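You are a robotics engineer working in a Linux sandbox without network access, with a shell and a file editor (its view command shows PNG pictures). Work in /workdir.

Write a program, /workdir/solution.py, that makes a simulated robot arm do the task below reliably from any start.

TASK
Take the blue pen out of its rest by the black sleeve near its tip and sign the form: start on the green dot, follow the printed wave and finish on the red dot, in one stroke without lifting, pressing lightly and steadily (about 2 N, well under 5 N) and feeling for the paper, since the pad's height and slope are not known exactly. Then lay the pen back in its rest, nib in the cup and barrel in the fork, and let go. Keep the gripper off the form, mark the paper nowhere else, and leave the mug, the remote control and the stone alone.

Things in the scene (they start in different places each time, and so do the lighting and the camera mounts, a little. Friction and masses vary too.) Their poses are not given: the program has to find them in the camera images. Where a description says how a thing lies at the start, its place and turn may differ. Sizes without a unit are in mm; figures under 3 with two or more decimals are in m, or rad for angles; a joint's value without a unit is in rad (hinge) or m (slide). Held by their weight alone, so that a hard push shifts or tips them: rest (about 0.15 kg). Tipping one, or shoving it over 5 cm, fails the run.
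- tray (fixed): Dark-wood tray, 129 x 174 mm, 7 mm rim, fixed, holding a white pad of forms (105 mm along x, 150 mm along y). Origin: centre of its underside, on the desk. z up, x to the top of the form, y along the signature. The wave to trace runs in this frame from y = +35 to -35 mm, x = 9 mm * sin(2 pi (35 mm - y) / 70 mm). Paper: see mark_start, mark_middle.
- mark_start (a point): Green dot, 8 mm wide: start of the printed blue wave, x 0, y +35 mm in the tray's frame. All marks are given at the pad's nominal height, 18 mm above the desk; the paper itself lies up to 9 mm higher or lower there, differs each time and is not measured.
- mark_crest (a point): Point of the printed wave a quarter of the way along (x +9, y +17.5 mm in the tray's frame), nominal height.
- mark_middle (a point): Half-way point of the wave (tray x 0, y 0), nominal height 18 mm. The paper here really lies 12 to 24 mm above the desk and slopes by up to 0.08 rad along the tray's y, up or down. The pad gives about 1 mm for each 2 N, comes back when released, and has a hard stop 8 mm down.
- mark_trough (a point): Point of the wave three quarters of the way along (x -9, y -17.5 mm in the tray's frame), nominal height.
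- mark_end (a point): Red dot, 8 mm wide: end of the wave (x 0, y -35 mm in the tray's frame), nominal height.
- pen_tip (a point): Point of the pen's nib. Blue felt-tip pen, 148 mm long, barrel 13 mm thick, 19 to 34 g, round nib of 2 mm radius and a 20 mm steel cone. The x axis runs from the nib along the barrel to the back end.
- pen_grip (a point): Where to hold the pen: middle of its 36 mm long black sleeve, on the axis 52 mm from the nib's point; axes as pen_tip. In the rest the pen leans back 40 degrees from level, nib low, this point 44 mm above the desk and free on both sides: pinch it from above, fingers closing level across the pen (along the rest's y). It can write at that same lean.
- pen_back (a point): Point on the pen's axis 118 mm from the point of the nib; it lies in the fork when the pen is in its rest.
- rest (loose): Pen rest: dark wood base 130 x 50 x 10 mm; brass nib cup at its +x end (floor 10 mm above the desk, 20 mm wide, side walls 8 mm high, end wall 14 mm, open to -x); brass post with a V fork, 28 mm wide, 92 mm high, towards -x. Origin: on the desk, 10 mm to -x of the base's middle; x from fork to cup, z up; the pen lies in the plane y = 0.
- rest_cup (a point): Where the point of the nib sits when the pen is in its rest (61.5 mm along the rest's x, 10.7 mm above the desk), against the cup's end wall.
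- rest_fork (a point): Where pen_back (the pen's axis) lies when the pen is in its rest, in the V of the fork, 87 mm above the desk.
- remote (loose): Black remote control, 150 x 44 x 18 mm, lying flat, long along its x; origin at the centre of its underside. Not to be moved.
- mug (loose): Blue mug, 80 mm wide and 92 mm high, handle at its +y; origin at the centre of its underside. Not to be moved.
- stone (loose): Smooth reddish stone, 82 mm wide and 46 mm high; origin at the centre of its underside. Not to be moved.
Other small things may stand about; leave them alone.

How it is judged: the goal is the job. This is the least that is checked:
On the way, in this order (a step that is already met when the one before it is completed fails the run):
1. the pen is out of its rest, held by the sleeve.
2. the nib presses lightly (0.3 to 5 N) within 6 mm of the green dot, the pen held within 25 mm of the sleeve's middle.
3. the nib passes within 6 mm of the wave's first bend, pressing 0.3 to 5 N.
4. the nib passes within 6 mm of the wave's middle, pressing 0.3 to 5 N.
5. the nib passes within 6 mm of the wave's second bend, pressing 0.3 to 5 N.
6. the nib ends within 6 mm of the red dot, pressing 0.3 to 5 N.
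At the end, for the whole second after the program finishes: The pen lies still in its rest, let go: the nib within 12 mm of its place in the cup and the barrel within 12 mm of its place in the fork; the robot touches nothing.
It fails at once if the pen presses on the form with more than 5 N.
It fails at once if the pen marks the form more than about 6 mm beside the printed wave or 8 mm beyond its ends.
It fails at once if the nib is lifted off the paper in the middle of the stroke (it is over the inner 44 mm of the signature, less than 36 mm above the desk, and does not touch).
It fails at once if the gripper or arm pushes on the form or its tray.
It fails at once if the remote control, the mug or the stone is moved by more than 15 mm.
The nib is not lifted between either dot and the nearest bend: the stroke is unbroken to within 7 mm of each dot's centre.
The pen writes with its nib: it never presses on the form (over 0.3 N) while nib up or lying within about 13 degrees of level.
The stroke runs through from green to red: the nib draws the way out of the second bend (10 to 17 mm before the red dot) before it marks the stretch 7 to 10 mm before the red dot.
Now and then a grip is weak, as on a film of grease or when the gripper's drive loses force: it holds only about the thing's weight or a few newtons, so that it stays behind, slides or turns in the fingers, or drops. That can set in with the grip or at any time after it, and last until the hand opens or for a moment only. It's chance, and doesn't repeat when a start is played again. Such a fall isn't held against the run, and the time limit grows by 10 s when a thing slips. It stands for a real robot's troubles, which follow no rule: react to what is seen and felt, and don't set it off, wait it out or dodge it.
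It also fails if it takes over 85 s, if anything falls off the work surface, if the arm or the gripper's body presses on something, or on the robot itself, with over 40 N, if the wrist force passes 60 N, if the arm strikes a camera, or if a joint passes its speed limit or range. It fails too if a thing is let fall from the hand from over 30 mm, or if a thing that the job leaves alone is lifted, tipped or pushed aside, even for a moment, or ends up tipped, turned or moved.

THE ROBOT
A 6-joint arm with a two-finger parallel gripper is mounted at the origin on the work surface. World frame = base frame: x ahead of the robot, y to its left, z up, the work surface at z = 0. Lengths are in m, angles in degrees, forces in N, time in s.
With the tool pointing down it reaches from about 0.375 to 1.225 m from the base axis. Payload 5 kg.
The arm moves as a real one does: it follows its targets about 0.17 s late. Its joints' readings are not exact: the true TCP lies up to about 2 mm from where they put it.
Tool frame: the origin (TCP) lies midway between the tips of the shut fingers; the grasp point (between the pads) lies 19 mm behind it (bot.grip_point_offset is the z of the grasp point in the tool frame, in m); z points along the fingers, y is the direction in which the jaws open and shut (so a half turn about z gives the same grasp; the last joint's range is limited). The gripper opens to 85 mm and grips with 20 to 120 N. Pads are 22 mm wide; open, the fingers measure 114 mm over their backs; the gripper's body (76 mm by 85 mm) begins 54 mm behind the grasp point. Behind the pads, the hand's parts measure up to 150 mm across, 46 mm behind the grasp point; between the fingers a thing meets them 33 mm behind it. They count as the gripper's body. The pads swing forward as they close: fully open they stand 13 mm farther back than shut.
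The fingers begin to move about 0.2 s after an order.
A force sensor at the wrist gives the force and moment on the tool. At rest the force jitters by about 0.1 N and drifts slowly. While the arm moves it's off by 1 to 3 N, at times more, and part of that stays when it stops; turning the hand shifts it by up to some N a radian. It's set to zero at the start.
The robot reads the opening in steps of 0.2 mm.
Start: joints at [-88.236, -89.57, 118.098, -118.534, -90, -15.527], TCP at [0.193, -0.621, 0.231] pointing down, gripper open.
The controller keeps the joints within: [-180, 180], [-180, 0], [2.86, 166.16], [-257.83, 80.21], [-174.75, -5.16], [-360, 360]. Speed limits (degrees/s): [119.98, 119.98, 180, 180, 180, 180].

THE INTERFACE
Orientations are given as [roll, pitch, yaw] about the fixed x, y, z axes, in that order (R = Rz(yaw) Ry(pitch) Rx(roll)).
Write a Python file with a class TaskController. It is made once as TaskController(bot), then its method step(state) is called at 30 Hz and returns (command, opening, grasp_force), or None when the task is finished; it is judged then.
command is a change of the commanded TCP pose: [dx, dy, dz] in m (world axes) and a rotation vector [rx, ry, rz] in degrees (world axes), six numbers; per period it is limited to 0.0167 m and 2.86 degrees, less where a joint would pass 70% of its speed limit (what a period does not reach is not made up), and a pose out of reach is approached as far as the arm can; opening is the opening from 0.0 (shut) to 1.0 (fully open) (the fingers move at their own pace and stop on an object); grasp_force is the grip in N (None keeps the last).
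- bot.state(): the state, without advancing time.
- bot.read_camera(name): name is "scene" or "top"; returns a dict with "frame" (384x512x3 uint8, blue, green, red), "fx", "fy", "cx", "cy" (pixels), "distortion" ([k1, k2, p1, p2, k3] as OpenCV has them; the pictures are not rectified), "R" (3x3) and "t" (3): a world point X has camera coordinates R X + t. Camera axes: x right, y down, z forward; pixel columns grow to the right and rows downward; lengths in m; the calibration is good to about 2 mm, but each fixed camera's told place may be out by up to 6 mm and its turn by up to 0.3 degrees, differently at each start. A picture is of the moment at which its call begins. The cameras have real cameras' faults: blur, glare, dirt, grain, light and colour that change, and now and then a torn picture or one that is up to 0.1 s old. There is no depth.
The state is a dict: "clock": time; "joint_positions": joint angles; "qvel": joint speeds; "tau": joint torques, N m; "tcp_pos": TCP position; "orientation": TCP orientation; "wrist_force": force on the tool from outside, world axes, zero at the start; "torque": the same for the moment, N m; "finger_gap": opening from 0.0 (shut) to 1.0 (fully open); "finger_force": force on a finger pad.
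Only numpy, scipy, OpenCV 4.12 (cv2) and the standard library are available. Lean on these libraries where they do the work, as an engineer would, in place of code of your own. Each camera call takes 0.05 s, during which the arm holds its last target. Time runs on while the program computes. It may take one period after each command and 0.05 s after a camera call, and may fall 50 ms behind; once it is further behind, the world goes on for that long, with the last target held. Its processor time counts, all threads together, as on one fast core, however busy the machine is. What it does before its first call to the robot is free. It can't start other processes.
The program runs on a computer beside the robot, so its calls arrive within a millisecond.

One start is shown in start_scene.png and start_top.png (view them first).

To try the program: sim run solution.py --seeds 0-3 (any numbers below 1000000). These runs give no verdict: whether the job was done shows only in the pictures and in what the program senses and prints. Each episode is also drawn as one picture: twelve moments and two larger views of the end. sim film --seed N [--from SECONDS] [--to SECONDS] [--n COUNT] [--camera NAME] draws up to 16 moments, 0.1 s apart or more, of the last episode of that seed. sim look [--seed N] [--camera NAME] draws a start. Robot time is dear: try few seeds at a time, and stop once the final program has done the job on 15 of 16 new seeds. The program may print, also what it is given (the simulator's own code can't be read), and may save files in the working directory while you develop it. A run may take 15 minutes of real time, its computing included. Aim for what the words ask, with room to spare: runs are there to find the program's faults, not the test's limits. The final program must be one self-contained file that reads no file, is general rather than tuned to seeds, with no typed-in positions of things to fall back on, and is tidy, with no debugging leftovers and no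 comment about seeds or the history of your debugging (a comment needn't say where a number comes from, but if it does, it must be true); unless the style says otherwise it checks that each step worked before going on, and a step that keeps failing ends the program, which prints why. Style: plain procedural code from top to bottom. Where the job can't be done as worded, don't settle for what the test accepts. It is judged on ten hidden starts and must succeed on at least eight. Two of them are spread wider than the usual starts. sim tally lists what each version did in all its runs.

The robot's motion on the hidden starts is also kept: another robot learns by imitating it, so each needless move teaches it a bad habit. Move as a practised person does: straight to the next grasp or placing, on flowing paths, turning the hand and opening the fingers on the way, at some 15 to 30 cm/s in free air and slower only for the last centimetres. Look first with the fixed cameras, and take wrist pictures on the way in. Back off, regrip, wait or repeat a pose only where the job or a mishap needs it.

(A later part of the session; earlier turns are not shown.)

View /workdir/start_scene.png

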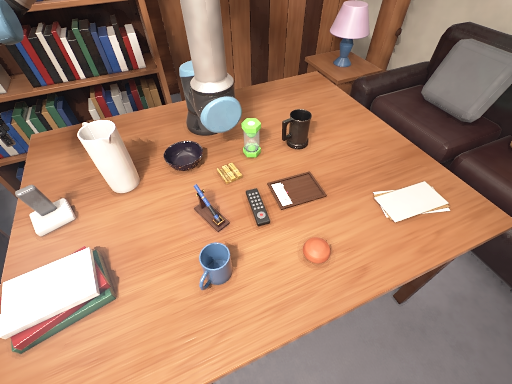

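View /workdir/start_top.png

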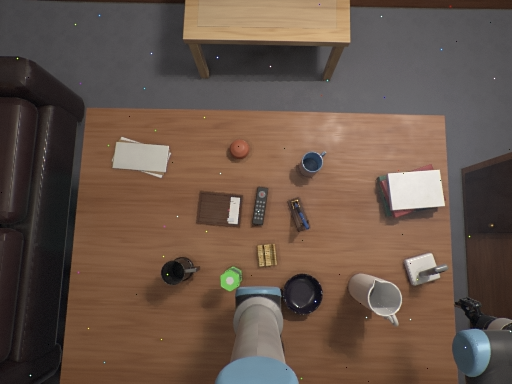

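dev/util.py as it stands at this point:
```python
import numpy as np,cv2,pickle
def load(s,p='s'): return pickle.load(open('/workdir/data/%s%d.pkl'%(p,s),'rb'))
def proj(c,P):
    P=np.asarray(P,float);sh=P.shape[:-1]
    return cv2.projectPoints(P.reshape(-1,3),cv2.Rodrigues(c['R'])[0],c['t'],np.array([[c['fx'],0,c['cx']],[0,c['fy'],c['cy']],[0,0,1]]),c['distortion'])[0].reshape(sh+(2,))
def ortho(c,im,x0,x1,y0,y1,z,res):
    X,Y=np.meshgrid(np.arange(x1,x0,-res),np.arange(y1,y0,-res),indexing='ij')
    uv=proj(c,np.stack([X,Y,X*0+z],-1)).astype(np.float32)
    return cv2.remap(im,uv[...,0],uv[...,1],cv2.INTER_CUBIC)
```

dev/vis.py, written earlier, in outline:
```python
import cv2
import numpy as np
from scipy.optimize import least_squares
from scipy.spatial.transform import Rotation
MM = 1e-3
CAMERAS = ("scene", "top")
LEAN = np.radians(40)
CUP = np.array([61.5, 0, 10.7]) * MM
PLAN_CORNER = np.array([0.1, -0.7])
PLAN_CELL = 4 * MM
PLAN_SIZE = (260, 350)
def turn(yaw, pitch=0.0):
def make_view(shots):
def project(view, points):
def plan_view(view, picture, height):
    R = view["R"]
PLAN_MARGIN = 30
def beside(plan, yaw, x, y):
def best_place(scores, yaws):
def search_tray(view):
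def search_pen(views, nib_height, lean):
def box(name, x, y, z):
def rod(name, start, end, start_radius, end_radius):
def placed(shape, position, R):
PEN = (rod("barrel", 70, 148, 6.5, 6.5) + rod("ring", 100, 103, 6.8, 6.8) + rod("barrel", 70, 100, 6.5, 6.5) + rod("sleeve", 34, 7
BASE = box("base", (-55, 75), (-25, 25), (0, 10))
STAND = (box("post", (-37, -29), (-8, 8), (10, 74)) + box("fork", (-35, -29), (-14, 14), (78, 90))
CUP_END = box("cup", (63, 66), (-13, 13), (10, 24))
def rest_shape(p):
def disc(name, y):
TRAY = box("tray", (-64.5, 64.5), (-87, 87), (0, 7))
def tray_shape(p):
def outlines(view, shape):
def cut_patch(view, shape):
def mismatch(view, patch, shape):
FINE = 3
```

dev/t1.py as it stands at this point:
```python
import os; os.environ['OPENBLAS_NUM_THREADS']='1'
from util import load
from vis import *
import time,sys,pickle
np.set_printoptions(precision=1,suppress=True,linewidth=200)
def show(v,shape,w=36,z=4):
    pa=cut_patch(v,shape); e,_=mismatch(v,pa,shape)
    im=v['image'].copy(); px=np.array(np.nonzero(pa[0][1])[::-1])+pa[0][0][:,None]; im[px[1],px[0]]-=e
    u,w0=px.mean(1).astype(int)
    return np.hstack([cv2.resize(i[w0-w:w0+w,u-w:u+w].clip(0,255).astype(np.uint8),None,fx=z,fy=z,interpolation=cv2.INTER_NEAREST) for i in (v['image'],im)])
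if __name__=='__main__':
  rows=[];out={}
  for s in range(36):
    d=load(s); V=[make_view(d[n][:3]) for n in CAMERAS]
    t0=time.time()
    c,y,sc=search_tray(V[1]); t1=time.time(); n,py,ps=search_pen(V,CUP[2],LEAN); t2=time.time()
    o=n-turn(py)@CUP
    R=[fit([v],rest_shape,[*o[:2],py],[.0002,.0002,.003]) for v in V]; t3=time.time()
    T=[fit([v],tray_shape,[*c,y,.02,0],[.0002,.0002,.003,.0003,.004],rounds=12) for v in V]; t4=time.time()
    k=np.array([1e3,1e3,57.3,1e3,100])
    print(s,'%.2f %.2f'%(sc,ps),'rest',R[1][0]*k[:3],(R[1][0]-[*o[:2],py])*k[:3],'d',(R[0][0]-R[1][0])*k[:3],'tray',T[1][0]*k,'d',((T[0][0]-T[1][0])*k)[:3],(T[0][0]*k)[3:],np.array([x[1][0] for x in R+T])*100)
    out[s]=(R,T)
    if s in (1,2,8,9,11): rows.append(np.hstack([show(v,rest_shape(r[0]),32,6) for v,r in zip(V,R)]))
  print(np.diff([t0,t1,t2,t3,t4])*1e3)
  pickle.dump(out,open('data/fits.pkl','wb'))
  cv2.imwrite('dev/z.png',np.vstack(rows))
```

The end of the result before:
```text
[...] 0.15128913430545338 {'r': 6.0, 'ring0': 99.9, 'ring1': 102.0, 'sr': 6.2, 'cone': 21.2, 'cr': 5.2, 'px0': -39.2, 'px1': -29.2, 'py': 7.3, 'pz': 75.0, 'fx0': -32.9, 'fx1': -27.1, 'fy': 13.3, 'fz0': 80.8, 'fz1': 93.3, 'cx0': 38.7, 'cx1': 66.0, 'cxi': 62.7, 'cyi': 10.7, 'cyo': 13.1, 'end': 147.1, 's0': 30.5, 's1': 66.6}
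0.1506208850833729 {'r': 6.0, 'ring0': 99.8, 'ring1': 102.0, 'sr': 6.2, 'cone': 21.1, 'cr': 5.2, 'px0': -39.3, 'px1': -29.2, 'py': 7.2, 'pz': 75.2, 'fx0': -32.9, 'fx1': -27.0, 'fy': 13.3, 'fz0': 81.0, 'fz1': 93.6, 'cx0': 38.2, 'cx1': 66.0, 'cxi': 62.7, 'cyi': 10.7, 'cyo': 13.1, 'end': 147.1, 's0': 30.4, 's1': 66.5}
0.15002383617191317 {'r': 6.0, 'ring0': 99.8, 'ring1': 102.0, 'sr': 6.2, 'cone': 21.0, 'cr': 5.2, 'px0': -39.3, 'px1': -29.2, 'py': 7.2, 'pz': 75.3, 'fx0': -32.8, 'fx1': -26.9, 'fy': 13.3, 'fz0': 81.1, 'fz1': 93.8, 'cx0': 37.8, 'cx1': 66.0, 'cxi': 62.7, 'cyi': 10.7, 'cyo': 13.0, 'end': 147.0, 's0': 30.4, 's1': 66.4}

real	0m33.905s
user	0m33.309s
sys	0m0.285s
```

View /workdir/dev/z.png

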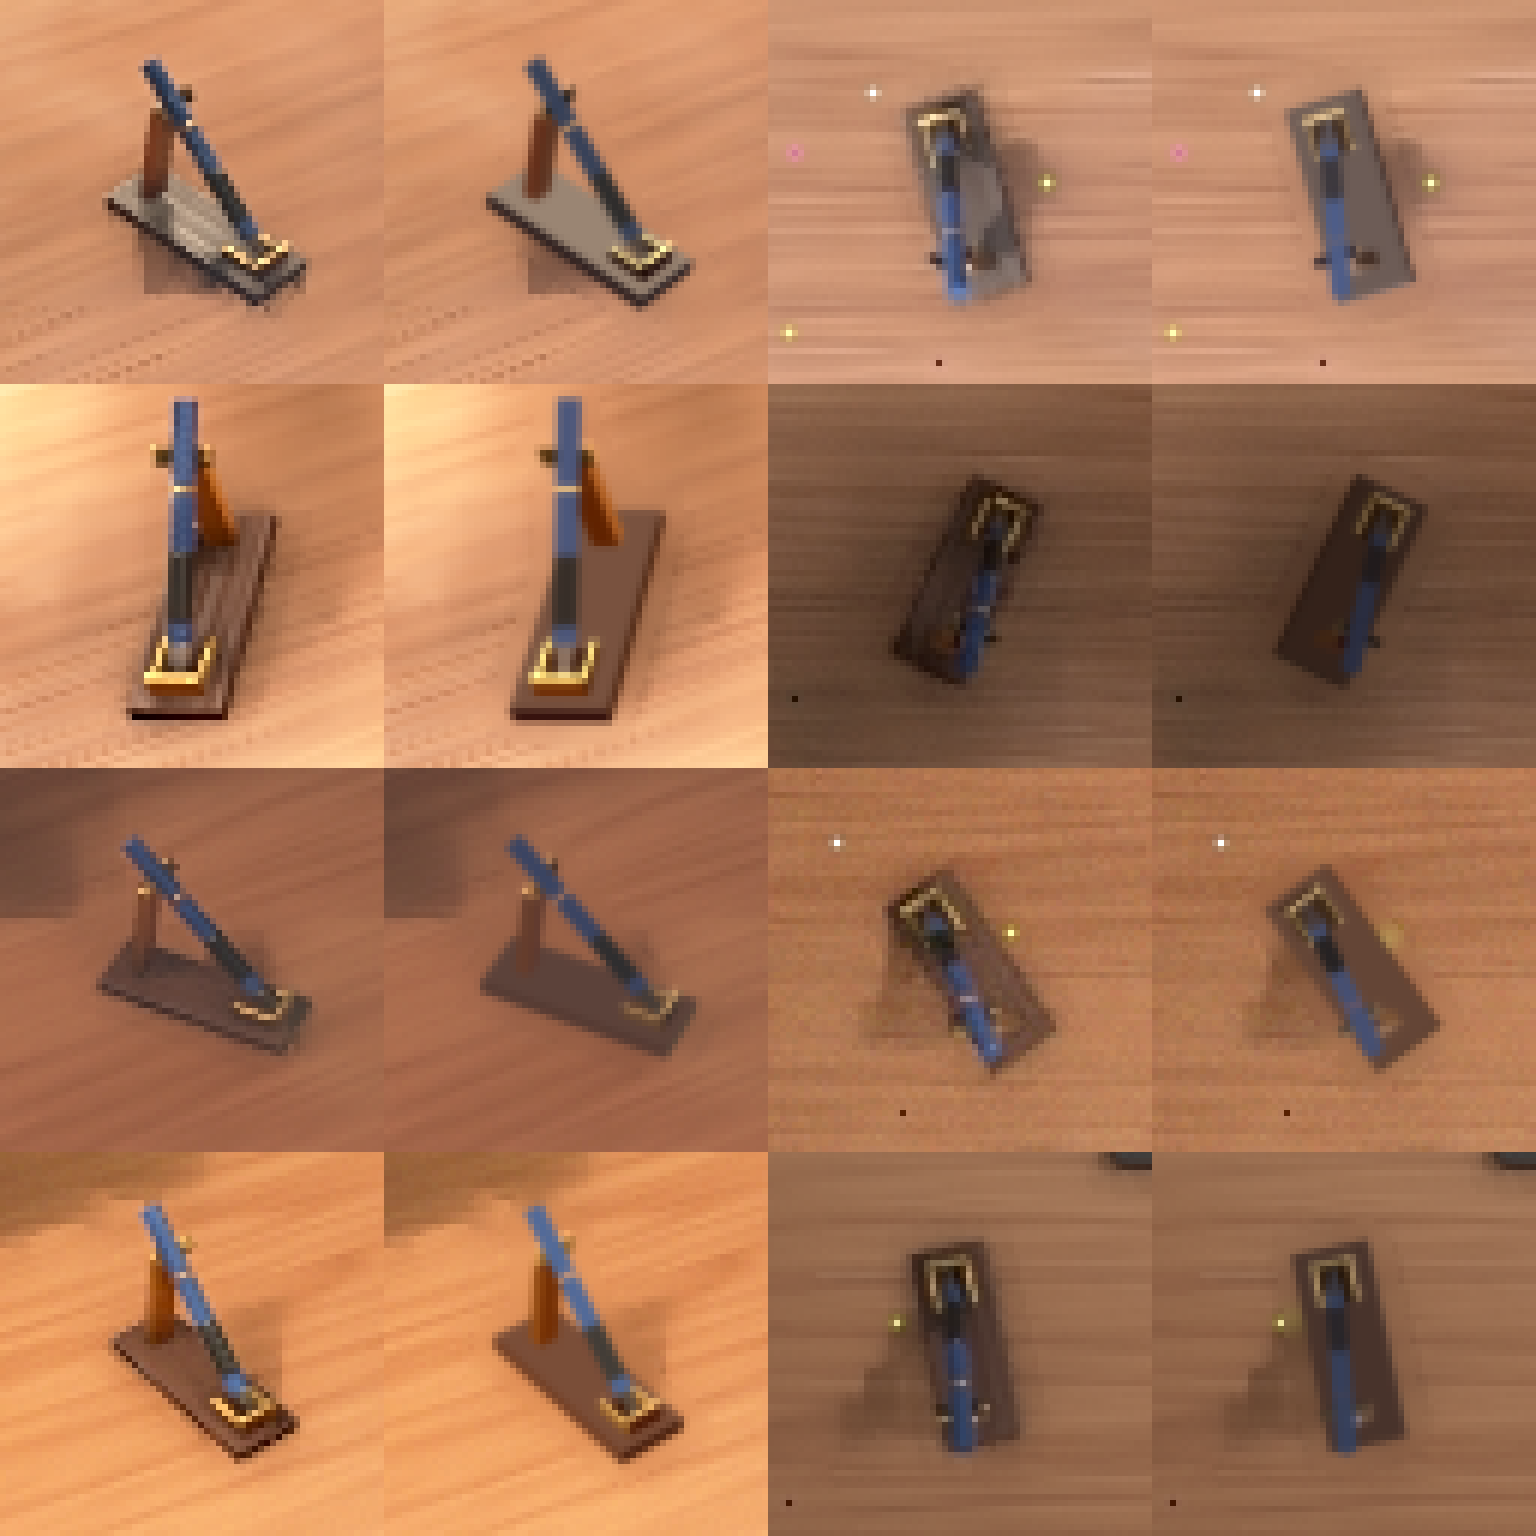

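```bash
cd /workdir; cat > dev/v3.py <<'E'
from t1 import *
fits=pickle.load(open('data/fits.pkl','rb'))
rows=[]
for s in (14,18,23,26,30,9,12,34):
    d=load(s); rows.append(np.hstack([show(make_view(d[n]),tray_shape(t[0]),38,3) for n,t in zip(CAMERAS,fits[s][1])]))
cv2.imwrite('dev/z.png',np.vstack([np.hstack(rows[i:i+2]) for i in range(0,8,2)]))
E
python3 dev/v3.py
```

View /workdir/dev/z.png

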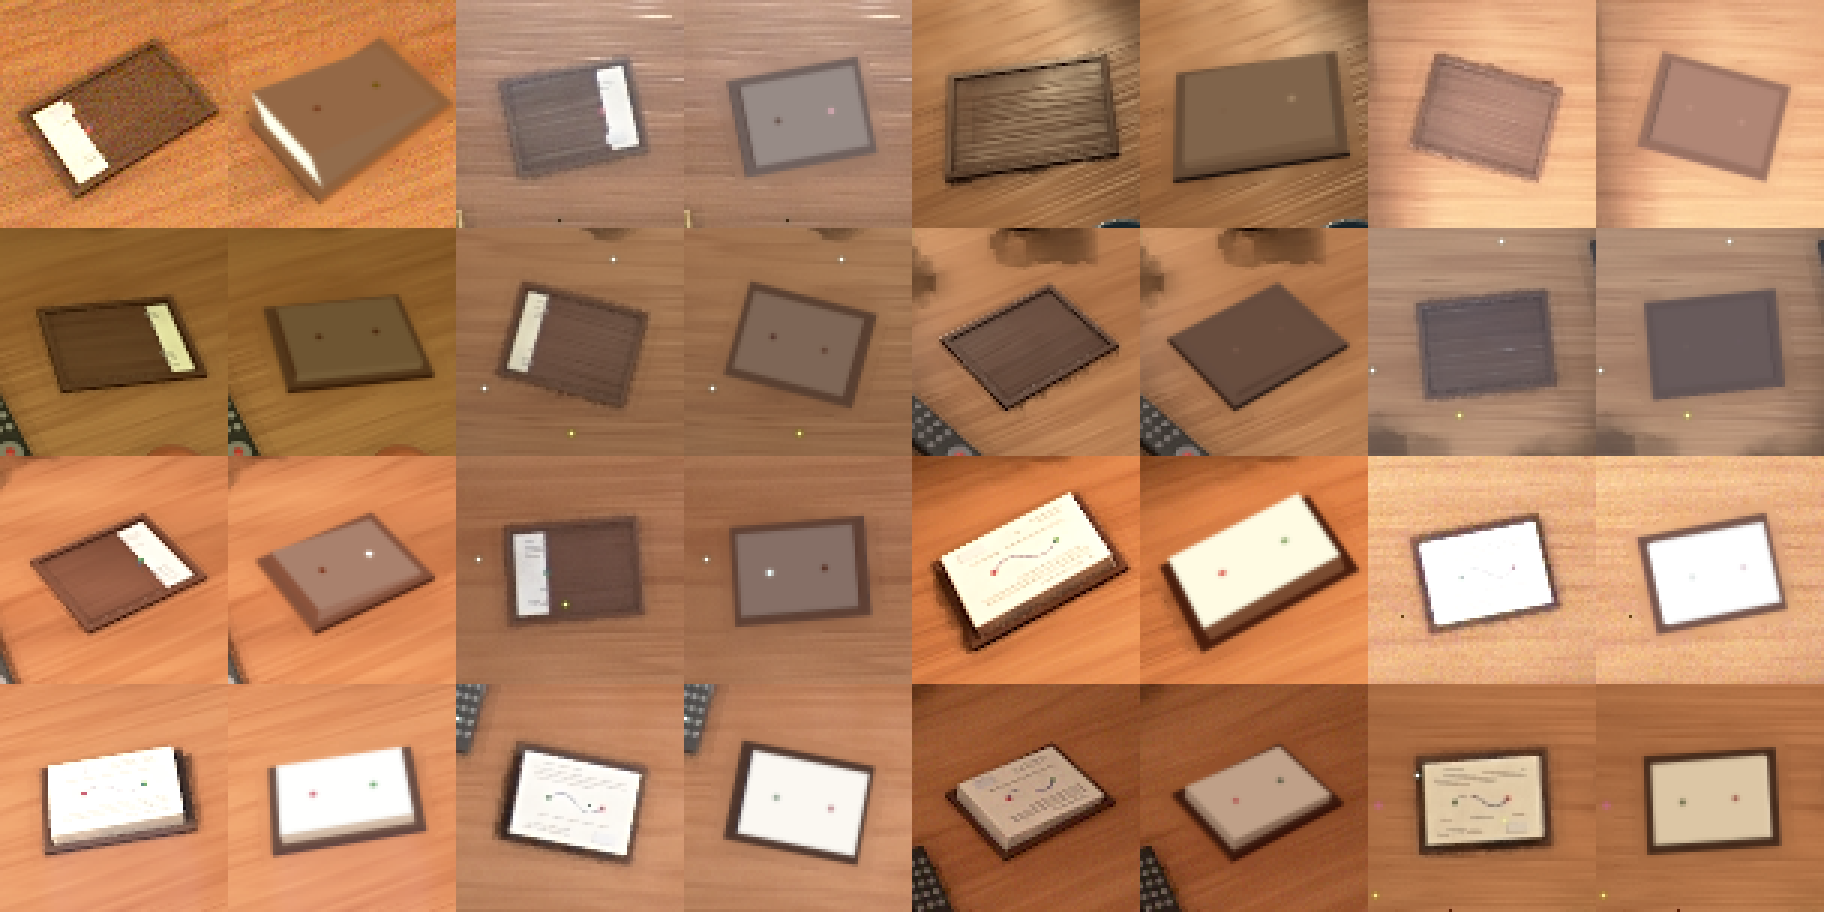

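```bash
cd /workdir; cat > dev/vis.py <<'E'
import cv2
import numpy as np
from scipy.interpolate import BSpline
from scipy.spatial.transform import Rotation, Slerp

cv2.setNumThreads(1)

MM = 1e-3
CAMERAS = ("scene", "top")

LEAN = np.radians(40)                     # of the pen in its rest
CUP = np.array([61.5, 0, 10.7]) * MM      # the nib's place in the rest's frame

# Grid on which the desk is searched.
PLAN_CORNER = np.array([0.12, -0.68])
PLAN_CELL = 4 * MM
PLAN_SIZE = (240, 340)
PLAN_MARGIN = 30


# ---------------------------------------------------------------- cameras

def turn(yaw, pitch=0.0):
    return Rotation.from_euler("ZY", [yaw, pitch]).as_matrix()


def make_view(shots):
    shot = shots[0]
    frames = [s["frame"] for s in shots]
    if len(frames) == 3:
        a, b, c = frames
        frames = [cv2.max(cv2.min(a, b), cv2.min(cv2.max(a, b), c))]
    return {
        "image": frames[0].astype(np.float32),
        "K": np.array([[shot["fx"], 0, shot["cx"]], [0, shot["fy"], shot["cy"]], [0, 0, 1]]),
        "distortion": np.asarray(shot["distortion"]), "R": shot["R"],
        "eye": -shot["R"].T @ shot["t"]}


def project(view, points):
    return cv2.projectPoints(points - view["eye"], view["R"], np.zeros(3), view["K"], view["distortion"])[0][:, 0]


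def plan_view(view, picture, height):
    """The picture resampled on the search grid, in the level plane at this height."""
    R = view["R"]
    to_camera = np.column_stack([R[:, :2] * PLAN_CELL, R @ ([*PLAN_CORNER, height] - view["eye"])])
    maps = cv2.initUndistortRectifyMap(view["K"], view["distortion"], np.linalg.inv(to_camera),
                                       np.eye(3), PLAN_SIZE, cv2.CV_32FC1)
    return cv2.remap(picture, *maps, cv2.INTER_LINEAR, borderMode=cv2.BORDER_REPLICATE)


# ---------------------------------------------------------------- coarse search

def beside(plan, yaw, x, y):
    """For every cell, the plan's value at the offset (x, y) turned by yaw."""
    c, s = np.cos(yaw), np.sin(yaw)
    col = PLAN_MARGIN + round((c * x - s * y) / PLAN_CELL)
    row = PLAN_MARGIN + round((s * x + c * y) / PLAN_CELL)
    return plan[row:row + PLAN_SIZE[1] - 2 * PLAN_MARGIN, col:col + PLAN_SIZE[0] - 2 * PLAN_MARGIN]


def best_places(scores, yaws, count):
    """The strongest distinct peaks of scores[yaw, row, column], as (x, y, yaw)."""
    places = []
    for _ in range(count):
        k, row, col = np.unravel_index(np.argmax(scores), scores.shape)
        places.append(np.array([*(PLAN_CORNER + (np.array([col, row]) + PLAN_MARGIN) * PLAN_CELL), yaws[k]]))
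        scores[np.cos(yaws - yaws[k]) > 0.9, max(row - 6, 0):row + 7, max(col - 6, 0):col + 7] = -np.inf
    return places


def search_tray(view):
    """Places where a rectangle of the tray's size is darker than the desk along all four sides."""
    plan = plan_view(view, np.log(view["image"][..., 2] + 10), 7 * MM)
    yaws = np.radians(np.arange(-90, 90, 4))
    half = np.array([64.5, 87]) * MM
    scores = []
    for yaw in yaws:
        sides = []
        for out in np.array([(1, 0), (-1, 0), (0, 1), (0, -1)]):
            spots = [half * (out + k * out[::-1]) for k in np.linspace(-0.85, 0.85, 5)]
            steps = [beside(plan, yaw, *(p + 7 * MM * out)) - beside(plan, yaw, *(p - 4 * MM * out)) for p in spots]
            sides.append(sum(np.minimum(step, 0.25) for step in steps))
        scores.append(np.min(sides, axis=0) + sum(sides) / 4)
    return best_places(np.array(scores), yaws, 3)


def search_pen(views, nib_height, lean):
    """Places (nib x, nib y, yaw) where both cameras see a thin blue line with a black sleeve."""
    yaws = np.radians(np.arange(-180, 180, 6))
    middle = 74 * MM
    total = 1
    for view in views:
        blue, _, red = cv2.split(np.log(cv2.GaussianBlur(view["image"], (0, 0), 0.7) + 15))
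        scores = np.zeros((len(yaws), *(np.array(PLAN_SIZE[::-1]) - 2 * PLAN_MARGIN)), np.float32)
        for s in np.array([27, 44, 60, 78, 92, 112, 128, 142]) * MM:
            on_sleeve = 34 * MM < s < 70 * MM
            plan = plan_view(view, -(blue + red) / 2 if on_sleeve else blue - 0.7 * red, nib_height + s * np.sin(lean))
            x = (middle - s) * np.cos(lean)
            for score, yaw in zip(scores, yaws):
                flanks = np.maximum(beside(plan, yaw, x, 16 * MM), beside(plan, yaw, x, -16 * MM))
                score += np.minimum(beside(plan, yaw, x, 0) - flanks, 0.5)
        total = total * np.array([cv2.dilate(score, np.ones((3, 3))) + score for score in scores]).clip(0)
    return [p + turn(p[2]) @ [middle * np.cos(lean), 0, 0] for p in best_places(total, yaws, 4)]


# ---------------------------------------------------------------- models
# A shape is a list of parts (shade, points, normal, radii), drawn in order. A part is a flat
# face with an outward normal, or a rod between two points with a radius at each.

def box(name, x, y, z):
    corners = np.array([(a, b, c) for a in x for b in y for c in z]) * MM
    parts = []
    for axis, sign in ((0, -1), (0, 1), (1, -1), (1, 1), (2, 1)):
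        reach = sign * corners[:, axis]
        parts.append(((name, axis, sign), corners[reach == reach.max()], sign * np.eye(3)[axis], None))
    return parts


def rod(name, start, end, radii=(6.3, 6.3)):
    return [(name, np.array([(-start, 0, 0), (-end, 0, 0)]) * MM, np.zeros(3), np.array(radii) * MM)]


def dot(name, y):
    angles = np.linspace(0, 2 * np.pi, 8, endpoint=False)
    return [(name, np.array([(4 * np.cos(a), y + 4 * np.sin(a), 0) for a in angles]) * MM, np.eye(3)[2], None)]


def placed(shape, position, R):
    return [(shade, points @ R.T + position, R @ normal, radii) for shade, points, normal, radii in shape]


PEN = (rod("cone", 0, 22, (1.6, 5.6)) + rod("barrel", 22, 34) + rod("sleeve", 34, 70)
       + rod("barrel", 70, 103) + rod("ring", 103, 106) + rod("barrel", 106, 148))
REST = (box("base", (-55, 75), (-25, 25), (0, 10)) + box("post", (-39, -29), (-7, 7), (10, 75))
        + box("fork", (-33, -27), (-13.5, 13.5), (81, 93)) + box("floor", (38, 63), (-10.5, 10.5), (9, 10))[-1:]
        + box("cup", (38, 66), (10.5, 13), (10, 18)) + box("cup", (38, 66), (-13, -10.5), (10, 18)))
CUP_END = box("cup", (62.7, 66), (-13, 13), (10, 24))
TRAY = box("tray", (-64.5, 64.5), (-87, 87), (0, 7)) + box("well", (-57.5, 57.5), (-80, 80), (0, 7))[-1:]


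def rest_shape(p, pen=PEN):
    return placed(REST + placed(pen, CUP, turn(0, LEAN)) + CUP_END, [p[0], p[1], 0], turn(p[2]))


def tray_shape(p):
    """The tray at (x, y, yaw) with a pad of some height and slope standing in it."""
    pad = placed(box("pad", (-52.5, 52.5), (-75, 75), (-60, 0)) + dot("green", 35) + dot("red", -35), [0, 0, p[3]], np.eye(3))
    for _, points, _, _ in pad:
        points[:, 2] = np.maximum(points[:, 2] + p[4] * points[:, 1], 5 * MM)
    return placed(TRAY + pad, [p[0], p[1], 0], turn(p[2]))


def bare_tray_shape(p):
    """The tray at (x, y, yaw) with only a strip of the pad, between two y values, showing."""
    return placed(TRAY + box("pad", (-52.5, 52.5), p[3:] / MM, (0, 5))[-1:], [p[0], p[1], 0], turn(p[2]))


# ---------------------------------------------------------------- fitting models to pictures

def outlines(view, shape):
    """The shade and pixel outline of each part that faces the camera."""
    shades, polygons = [], []
    for shade, points, normal, radii in shape:
        to_eye = view["eye"] - points[0]
        if normal @ to_eye < 0:
            continue
        if radii is not None:
            across = np.cross(points[1] - points[0], to_eye)
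            across = np.outer(radii, across / np.linalg.norm(across))
            points = np.vstack([points + across, points - across])
        shades.append(shade)
        polygons.append(points)
    pixels = project(view, np.vstack(polygons)).astype(np.float32)
    hulls = [cv2.convexHull(p)[:, 0] for p in np.split(pixels, np.cumsum([len(p) for p in polygons])[:-1])]
    return [(shade, hull) for shade, hull in zip(shades, hulls) if len(hull) > 2]


def cut_patch(view, shape):
    """The pixels on and around a shape, with the background filled in from its surroundings."""
    hulls = [hull for _, hull in outlines(view, shape)]
    corner = np.vstack(hulls).min(axis=0).astype(int) - 10
    size = np.vstack(hulls).max(axis=0).astype(int) + 12 - corner
    image = cv2.getRectSubPix(view["image"], size.tolist(), (corner + (size - 1) / 2).tolist())
    outside = np.ones(image.shape[:2], np.uint8)
    for hull in hulls:
        cv2.fillConvexPoly(outside, np.round(hull - corner).astype(np.int32), 0)
    distance = cv2.distanceTransform(outside, cv2.DIST_L2, 3)
    clear = np.dstack([image, np.ones_like(distance)]) * (distance > 2)[..., None]
    clear = cv2.GaussianBlur(clear, (0, 0), 1.5) + 1e-3 * cv2.blur(clear, (41, 41))
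    used = distance <= 3
    return corner, used, image[used], clear[used][:, :3] / (clear[used][:, 3:] + 1e-9)


def compare(view, patch, shape, fine=2):
    """Draw the shape in the colours that suit the patch best; return pixel errors and colours."""
    corner, used, seen, background = patch
    free = np.ones(fine * np.array(used.shape), np.float32)
    layers = {}
    for shade, hull in reversed(outlines(view, shape)):
        hull = np.float32((hull - corner + 0.5) * fine - 0.5)
        x0, y0 = np.maximum(hull.min(axis=0).astype(int), 0)
        x1, y1 = np.minimum(hull.max(axis=0).astype(int) + 2, free.shape[::-1])
        edges = np.roll(hull, -1, axis=0) - hull
        ex, ey = (edges.T / np.hypot(*edges.T))[:, :, None, None]
        hx, hy = hull.T[:, :, None, None]
        rows, cols = np.arange(y0, y1, dtype=np.float32)[:, None], np.arange(x0, x1, dtype=np.float32)
        inside = (ex * (rows - hy) - ey * (cols - hx)).min(axis=0)
        share = np.minimum(free[y0:y1, x0:x1], np.maximum(inside + 0.5, 0))
        layers.setdefault(shade, np.zeros_like(free))[y0:y1, x0:x1] += share
        free[y0:y1, x0:x1] -= share
    shrunk = [cv2.resize(a, used.shape[::-1], interpolation=cv2.INTER_AREA) for a in (free, *layers.values())]
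    cover = np.array([cv2.GaussianBlur(a, (3, 3), 0.5)[used] for a in shrunk])
    own, cover = seen - cover[0][:, None] * background, cover[1:]
    colours = np.linalg.solve(cover @ cover.T + 0.02 * np.eye(len(cover)), cover @ own + 0.02 * seen.mean(axis=0))
    colours = colours.clip(0, 400)
    return own - cover.T @ colours, dict(zip(layers, colours))


def fit(views, shape_of, guess, steps, hold=0.02, rounds=12):
    """Refine a shape's parameters by robust Gauss-Newton steps, with a weak pull towards the guess.

    Returns them, the share of the contrast that the shape explains, and its colours in the last view.
    """
    steps = np.array(steps)
    offset = np.zeros(len(steps))
    pull = np.diag(np.ones(len(steps)) * np.square(hold))
    for _ in range(rounds):
        p = guess + offset * steps
        shape, nudged = shape_of(p), [shape_of(q) for q in p + np.diag(steps)]
        normal, gradient, explained = pull.copy(), pull @ offset, []
        for view in views:
            patch = cut_patch(view, shape)
            error, colours = compare(view, patch, shape)
            size = np.linalg.norm(error, axis=1, keepdims=True)
            weight = 1 / np.hypot(3 * np.median(size) + 15, size)
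            J = np.array([((compare(view, patch, s)[0] - error) * weight).ravel() for s in nudged])
            normal += J @ J.T
            gradient += J @ (error * weight).ravel()
            explained.append(1 - np.sum(size ** 2) / (np.sum((patch[2] - patch[3]) ** 2) + 1))
        move = np.linalg.solve(normal, -gradient).clip(-15, 15)
        offset += 1.3 * move
        if np.abs(move).max() < 0.5:
            break
    return guess + offset * steps, np.mean(explained), colours


POSE_STEPS = [0.2 * MM, 0.2 * MM, 0.003]

def fit_tray(views, place):
    scene, top = views
    ys = np.arange(-72, 73, 4) * MM
    def blue(x, y): 
        P = np.array([(a, b, 0.01) for a in x for b in y]) @ turn(place[2]).T + [*place[:2], 0]
        uv = project(top, P).astype(np.float32).reshape(len(x), len(y), 2)
        return cv2.remap(top["image"][..., 0], uv, None, cv2.INTER_LINEAR)
    white = np.median(blue(np.arange(-40, 41, 10) * MM, ys), axis=0) > min(1.3 * np.median(blue([-0.08, 0.08], ys)), 245)
    if white.mean() > 0.85:
        a = fit([scene], tray_shape, [*place, 24 * MM, 0], POSE_STEPS + [0.3 * MM, 0.004])
        b = fit([top], lambda p: tray_shape([*p, *a[0][3:]]), place, POSE_STEPS)
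    else:
        strip = ys[white][[0, -1]] + [-2 * MM, 2 * MM] if white.any() else [-5 * MM, 5 * MM]
        b = fit([top], bare_tray_shape, [*place, *strip], POSE_STEPS + [0.4 * MM] * 2)
        a = fit([scene], bare_tray_shape, b[0], POSE_STEPS + [0.4 * MM] * 2)
    return a, b
E
cat > dev/t1.py <<'E'
import os; os.environ['OPENBLAS_NUM_THREADS']='1'
from util import load
from vis import *
import time,sys,pickle
np.set_printoptions(precision=1,suppress=True,linewidth=200)
def show(v,shape,w=36,z=4):
    pa=cut_patch(v,shape); e,_=compare(v,pa,shape)
    im=v['image'].copy(); px=np.array(np.nonzero(pa[1])[::-1])+pa[0][:,None]; im[px[1],px[0]]-=e
    u,w0=px.mean(1).astype(int)
    return np.hstack([cv2.resize(i[w0-w:w0+w,u-w:u+w].clip(0,255).astype(np.uint8),None,fx=z,fy=z,interpolation=cv2.INTER_NEAREST) for i in (v['image'],im)])
if __name__=='__main__':
  out={};D=[]
  for s in range(36):
    d=load(s); V=[make_view(d[n][:3]) for n in CAMERAS]
    t0=time.time()
    c=search_tray(V[1])[0]; t1=time.time(); n=search_pen(V,CUP[2],LEAN)[0]; t2=time.time()
    o=n-turn(n[2])@[CUP[0],0,0]
    R=[fit([v],rest_shape,o,POSE_STEPS) for v in V]; t3=time.time()
    T=fit_tray(V,c); t4=time.time()
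    k=np.array([1e3,1e3,57.3,1e3,1000])
    dr=(R[0][0]-R[1][0])*k[:3]; dt=(T[0][0][:3]-T[1][0][:3])*k[:3]; D.append([*(dr-dt)[:2],dr[2],dt[2]])
    print(s,'rest',R[1][0]*k[:3],(R[1][0]-o)*k[:3],'d',dr,'tray',T[0][0]*k,'d',dt,np.array([x[1] for x in [*R,*T]])*100)
    out[s]=(R,T)
  print(np.diff([t0,t1,t2,t3,t4])*1e3,np.mean(D,0),np.std(D,0))
  pickle.dump(out,open('data/fits.pkl','wb'))
  V=[make_view(load(1)[n][:3]) for n in CAMERAS]
  cv2.imwrite('dev/z.png',np.vstack([np.hstack([load(s)[n][0]['frame'] for s in (1,13,27)]) for n in CAMERAS]))
E
python3 dev/t1.py
```

View /workdir/dev/z.png

```text
0 rest [ 594.1 -194.1   -8. ] [ 2.9  1.4 -2. ] d [-11.4  -1.2   0.7] tray [532.  185.7 -16.4  33.2  51.1] d [-7.5  0.4  0.5] [88.8 91.4 95.6 97.3]
1 rest [430.3 266.6  15.6] [3.  3.6 3.6] d [  6.1 -10.6  -0.4] tray [ 527.6 -102.9   15.7   26.5   -2.8] d [ 6.3 -7.1  0.2] [87.9 90.3 95.1 98.2]
2 rest [ 623.2 -144.2    0.7] [ 0.  -0.2  0.7] d [-6.6  3.2  1.4] tray [546.4 164.5 -14.1  27.8   1.2] d [-4.  -0.3 -0. ] [86.8 86.7 97.3 96.8]
3 rest [400.1 212.3  12.3] [0.9 0.8 6.3] d [-0.6  1.2  0.6] tray [ 411.5 -173.6    2.8   28.8    1. ] d [2.3 4.3 0. ] [78.6 88.6 97.9 97.2]
4 rest [ 556.  -105.4    0.1] [ 0.8 -1.4  0.1] d [-3.2  0.5 -0.2] tray [493.6 306.1 -14.5  28.5  12.7] d [-4.1  3.3  0.2] [91.2 94.9 96.2 97.1]
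5 rest [427.2 222.4 -18.7] [-0.2  1.  -0.7] d [-2.3 -1.9  0.6] tray [ 403.3 -252.7   -7.3   22.2  -40.6] d [ 1.3 -3.8  0.3] [92.4 89.8 97.3 98.1]
6 rest [ 516.6 -215.7    6.3] [ 1.4 -3.2  0.3] d [0.4 3.  0.9] tray [528.3 189.7  -4.3  18.8 -47. ] d [ 2.9  3.  -0.2] [87.7 92.4 96.4 97. ]
7 rest [430.6 126.5 154.1] [ 2.4 -3.1  4.1] d [-2.3  2.8 -3.9] tray [ 540.6 -243.7   -9.6   28.5    3. ] d [-2.9  4.1 -0.3] [39.1 46.6 97.1 97.7]
8 rest [ 482.5 -295.3  -24.5] [-5.1 -1.2 -0.5] d [ 7.3  2.6 -0.3] tray [521.8 230.3   9.9 -17.9   7.5] d [ 6.5 -2.8 -0.4] [93.2 91.2 95.1 95.4]
9 rest [584.9 180.5  31.1] [ 5.1 -1.1  1.1] d [-12.1   0.9   0.4] tray [ 463.9 -272.     9.6   28.5   32.2] d [-3.8  0.8  0.3] [88.4 87.6 97.1 96.8]
10 rest [ 433.1 -285.8   22.1] [-2.4 -0.3  4.1] d [2.6 3.5 1. ] tray [563.4 180.5 -11.8  34.6 -33.1] d [5.8 1.5 0.5] [91.4 89.6 95.5 96.3]
11 rest [ 426.9 -271.6  -11.1] [-0.4 -0.6  0.9] d [-0.3 -2.9  0.2] tray [478.3 111.5 -16.   27.3 -34.8] d [ 2.8 -3.4  0.1] [90.2 82.6 93.7 94. ]
12 rest [549.6 302.2 -26.4] [-2.   0.3 -2.4] d [ 5.5 -6.9  0.7] tray [ 420.4 -155.2  -10.9   22.6   16.4] d [ 6.  -3.5  0.2] [70.1 81.6 96.2 97. ]
13 rest [566.7 280.9 -16.4] [ 3.3 -0.6  1.6] d [-6.  -3.4  0.1] tray [ 490.4 -275.7   -8.8   32.1  -27. ] d [-2.8 -2.3 -0.6] [92.4 84.8 97.1 97.2]
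14 rest [606.7 113.7  16.7] [-0.6 -1.3  4.7] d [ 0.3 -1.  -0.7] tray [ 527.2 -192.7   12.6  -76.6  -41.7] d [ 1.1 -1.7  0.1] [87.5 82.1 93.  93.2]
15 rest [ 563.8 -320.5  -25.4] [-3.8 -2.4 -1.4] d [ 0.5 -2.3  0.2] tray [506.3 142.7 -15.7  21.7 -20.7] d [ 2.2 -4.1  0. ] [90.5 88.4 97.4 97.6]
16 rest [428.8 244.6  35.2] [-3.4 -4.6 -0.8] d [ 6.5  4.8 -1.5] tray [ 516.5 -228.6   -4.2   10.8    1.7] d [-7.7 13.   1.2] [90.9 88.5 94.8 95.3]
17 rest [ 603.7 -184.8   -3.3] [-3.6  2.7  2.7] d [ 7.2 -5.8  2. ] tray [579.3 220.7  -4.2  18.3  35.2] d [-2.8 -1.7  0.1] [88.5 88.2 83.5 97.3]
18 rest [493.6 307.2   8.5] [-1.6 -0.3  2.5] d [ 4.3 -1.2 -0.9] tray [ 562.7 -191.9  -14.6  -31.8   61.9] d [ 2.7 -0.  -0.1] [93.5 92.2 78.4 95.4]
19 rest [429.6 153.4  12.2] [-1.7  2.4  0.2] d [-8.7 -2.4 -0.4] tray [ 503.9 -140.   -14.9   33.1  -16.5] d [-4.4 -4.9 -0. ] [94.9 92.7 96.2 97.1]
20 rest [482.4 136.3  23.8] [-1.1  1.8  5.8] d [ 1.  -0.2 -1.1] tray [ 555.5 -184.2    0.4   29.2   -0.1] d [ 1.2  3.8 -0.5] [88.5 87.  96.6 97.6]
21 rest [ 456.1 -107.4  -14.8] [4.7 3.1 3.2] d [-7.8 -4.9 -0.1] tray [555.  185.5 -13.6  26.9  -8.6] d [-9.  -2.1  0.5] [83.4 90.7 95.  96.5]
22 rest [536.8 160.4  -5.8] [ 1.6 -0.1  0.2] d [-3.1  3.8  0.4] tray [ 508.  -162.9    5.4   29.    40.7] d [-1.9  5.3  0.2] [83.4 91.4 97.8 96.7]
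23 rest [612.4 -76.8   4.7] [-2.8 -4.2 -1.3] d [-2.6  6.4 -0.1] tray [538.9 210.2 -13.1  48.   76.4] d [-1.   4.1  0.7] [91.7 90.7 95.6 96.5]
24 rest [531.7 152.9  -7. ] [-3.5  4.4 -1. ] d [ 4.9 -8.2  0.4] tray [ 479.7 -139.3    0.3   20.4   30.3] d [ 5.8 -6.4 -0.2] [92.8 87.8 96.6 97.5]
25 rest [ 519.6 -182.5   31.7] [-4.2 -0.1  1.7] d [ 4.8 -3.  -0.8] tray [512.5  59.6  -4.6  27.    4.2] d [ 5.9 -3.6 -0.2] [90.3 88.5 97.2 97.1]
26 rest [ 531.  -216.9  -35.7] [-5.1  0.2  0.3] d [ 6.9  3.3 -1.9] tray [525.6 185.3   7.6 -14.6  12.1] d [5.8 1.9 0.5] [86.5 90.4 94.2 97.9]
27 rest [472.  302.9 144.5] [ 0.4 -1.9  6.5] d [-2.1  3.  -5.7] tray [ 644.5 -243.4   -6.3   20.   -46.3] d [-0.3  7.  -0.5] [58.4 59.8 97.8 96.8]
28 rest [ 583.8 -303.9    9.3] [-3.5 -2.9 -2.7] d [2.6 0.8 0.3] tray [466.5 225.2 -16.1  29.   -3.5] d [ 5.4 -1.  -0.3] [85.9 92.  98.7 97. ]
29 rest [ 499.  -174.6  -20.2] [-4.4 -0.1 -2.2] d [ 6.6 -3.   0.1] tray [511.9 313.9  -8.8  16.9  37.5] d [ 4.7  0.4 -0.8] [91.1 85.8 91.2 95.9]
30 rest [ 462.  -200.7  -22.1] [-5.6 -2.6  1.9] d [ 5.8  3.2 -2.2] tray [509.9 196.1   3.   27.4  75.1] d [ 9.   1.7 -0.2] [88.  83.1 95.5 97.4]
31 rest [607.  131.3 -39.8] [2.6 4.  2.2] d [-12.9  -0.1  -0.8] tray [ 519.6 -203.6   -0.8   30.7   12. ] d [-6.4 -4.5  0.2] [91.1 88.  95.2 97.4]
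32 rest [523.5 103.9  13. ] [4.2 4.9 1. ] d [-5.8 -8.2  2.5] tray [ 570.3 -158.7   -6.    30.3  -57.9] d [  0.9 -10.5   0.1] [91.5 79.5 97.1 97.9]
33 rest [601.9 280.5  -5.6] [-1.3  0.   0.4] d [-2.1 -0.1 -0.3] tray [ 521.7 -209.8   -8.9   28.2  -21.9] d [-0.7  0.3 -0.3] [94.  93.5 95.8 97. ]
34 rest [ 535.9 -188.4    9.2] [-3.3 -3.4 -2.8] d [0.5 2.3 0. ] tray [462.5 234.2   5.4  20.8 -68. ] d [-0.5  4.6  0.2] [89.5 91.7 95.8 95.9]
35 rest [563.  113.1  20.5] [-0.4  6.6  2.5] d [ 0.6 -7.4 -0.2] tray [ 479.4 -240.    15.1   27.7   63.2] d [ 0.5 -4.3 -0.3] [94.9 92.  95.7 94.1]
[ 74.8 142.5 154.4 100.3] [-1.  -0.6 -0.2  0. ] [4.  2.8 1.5 0.4]
```

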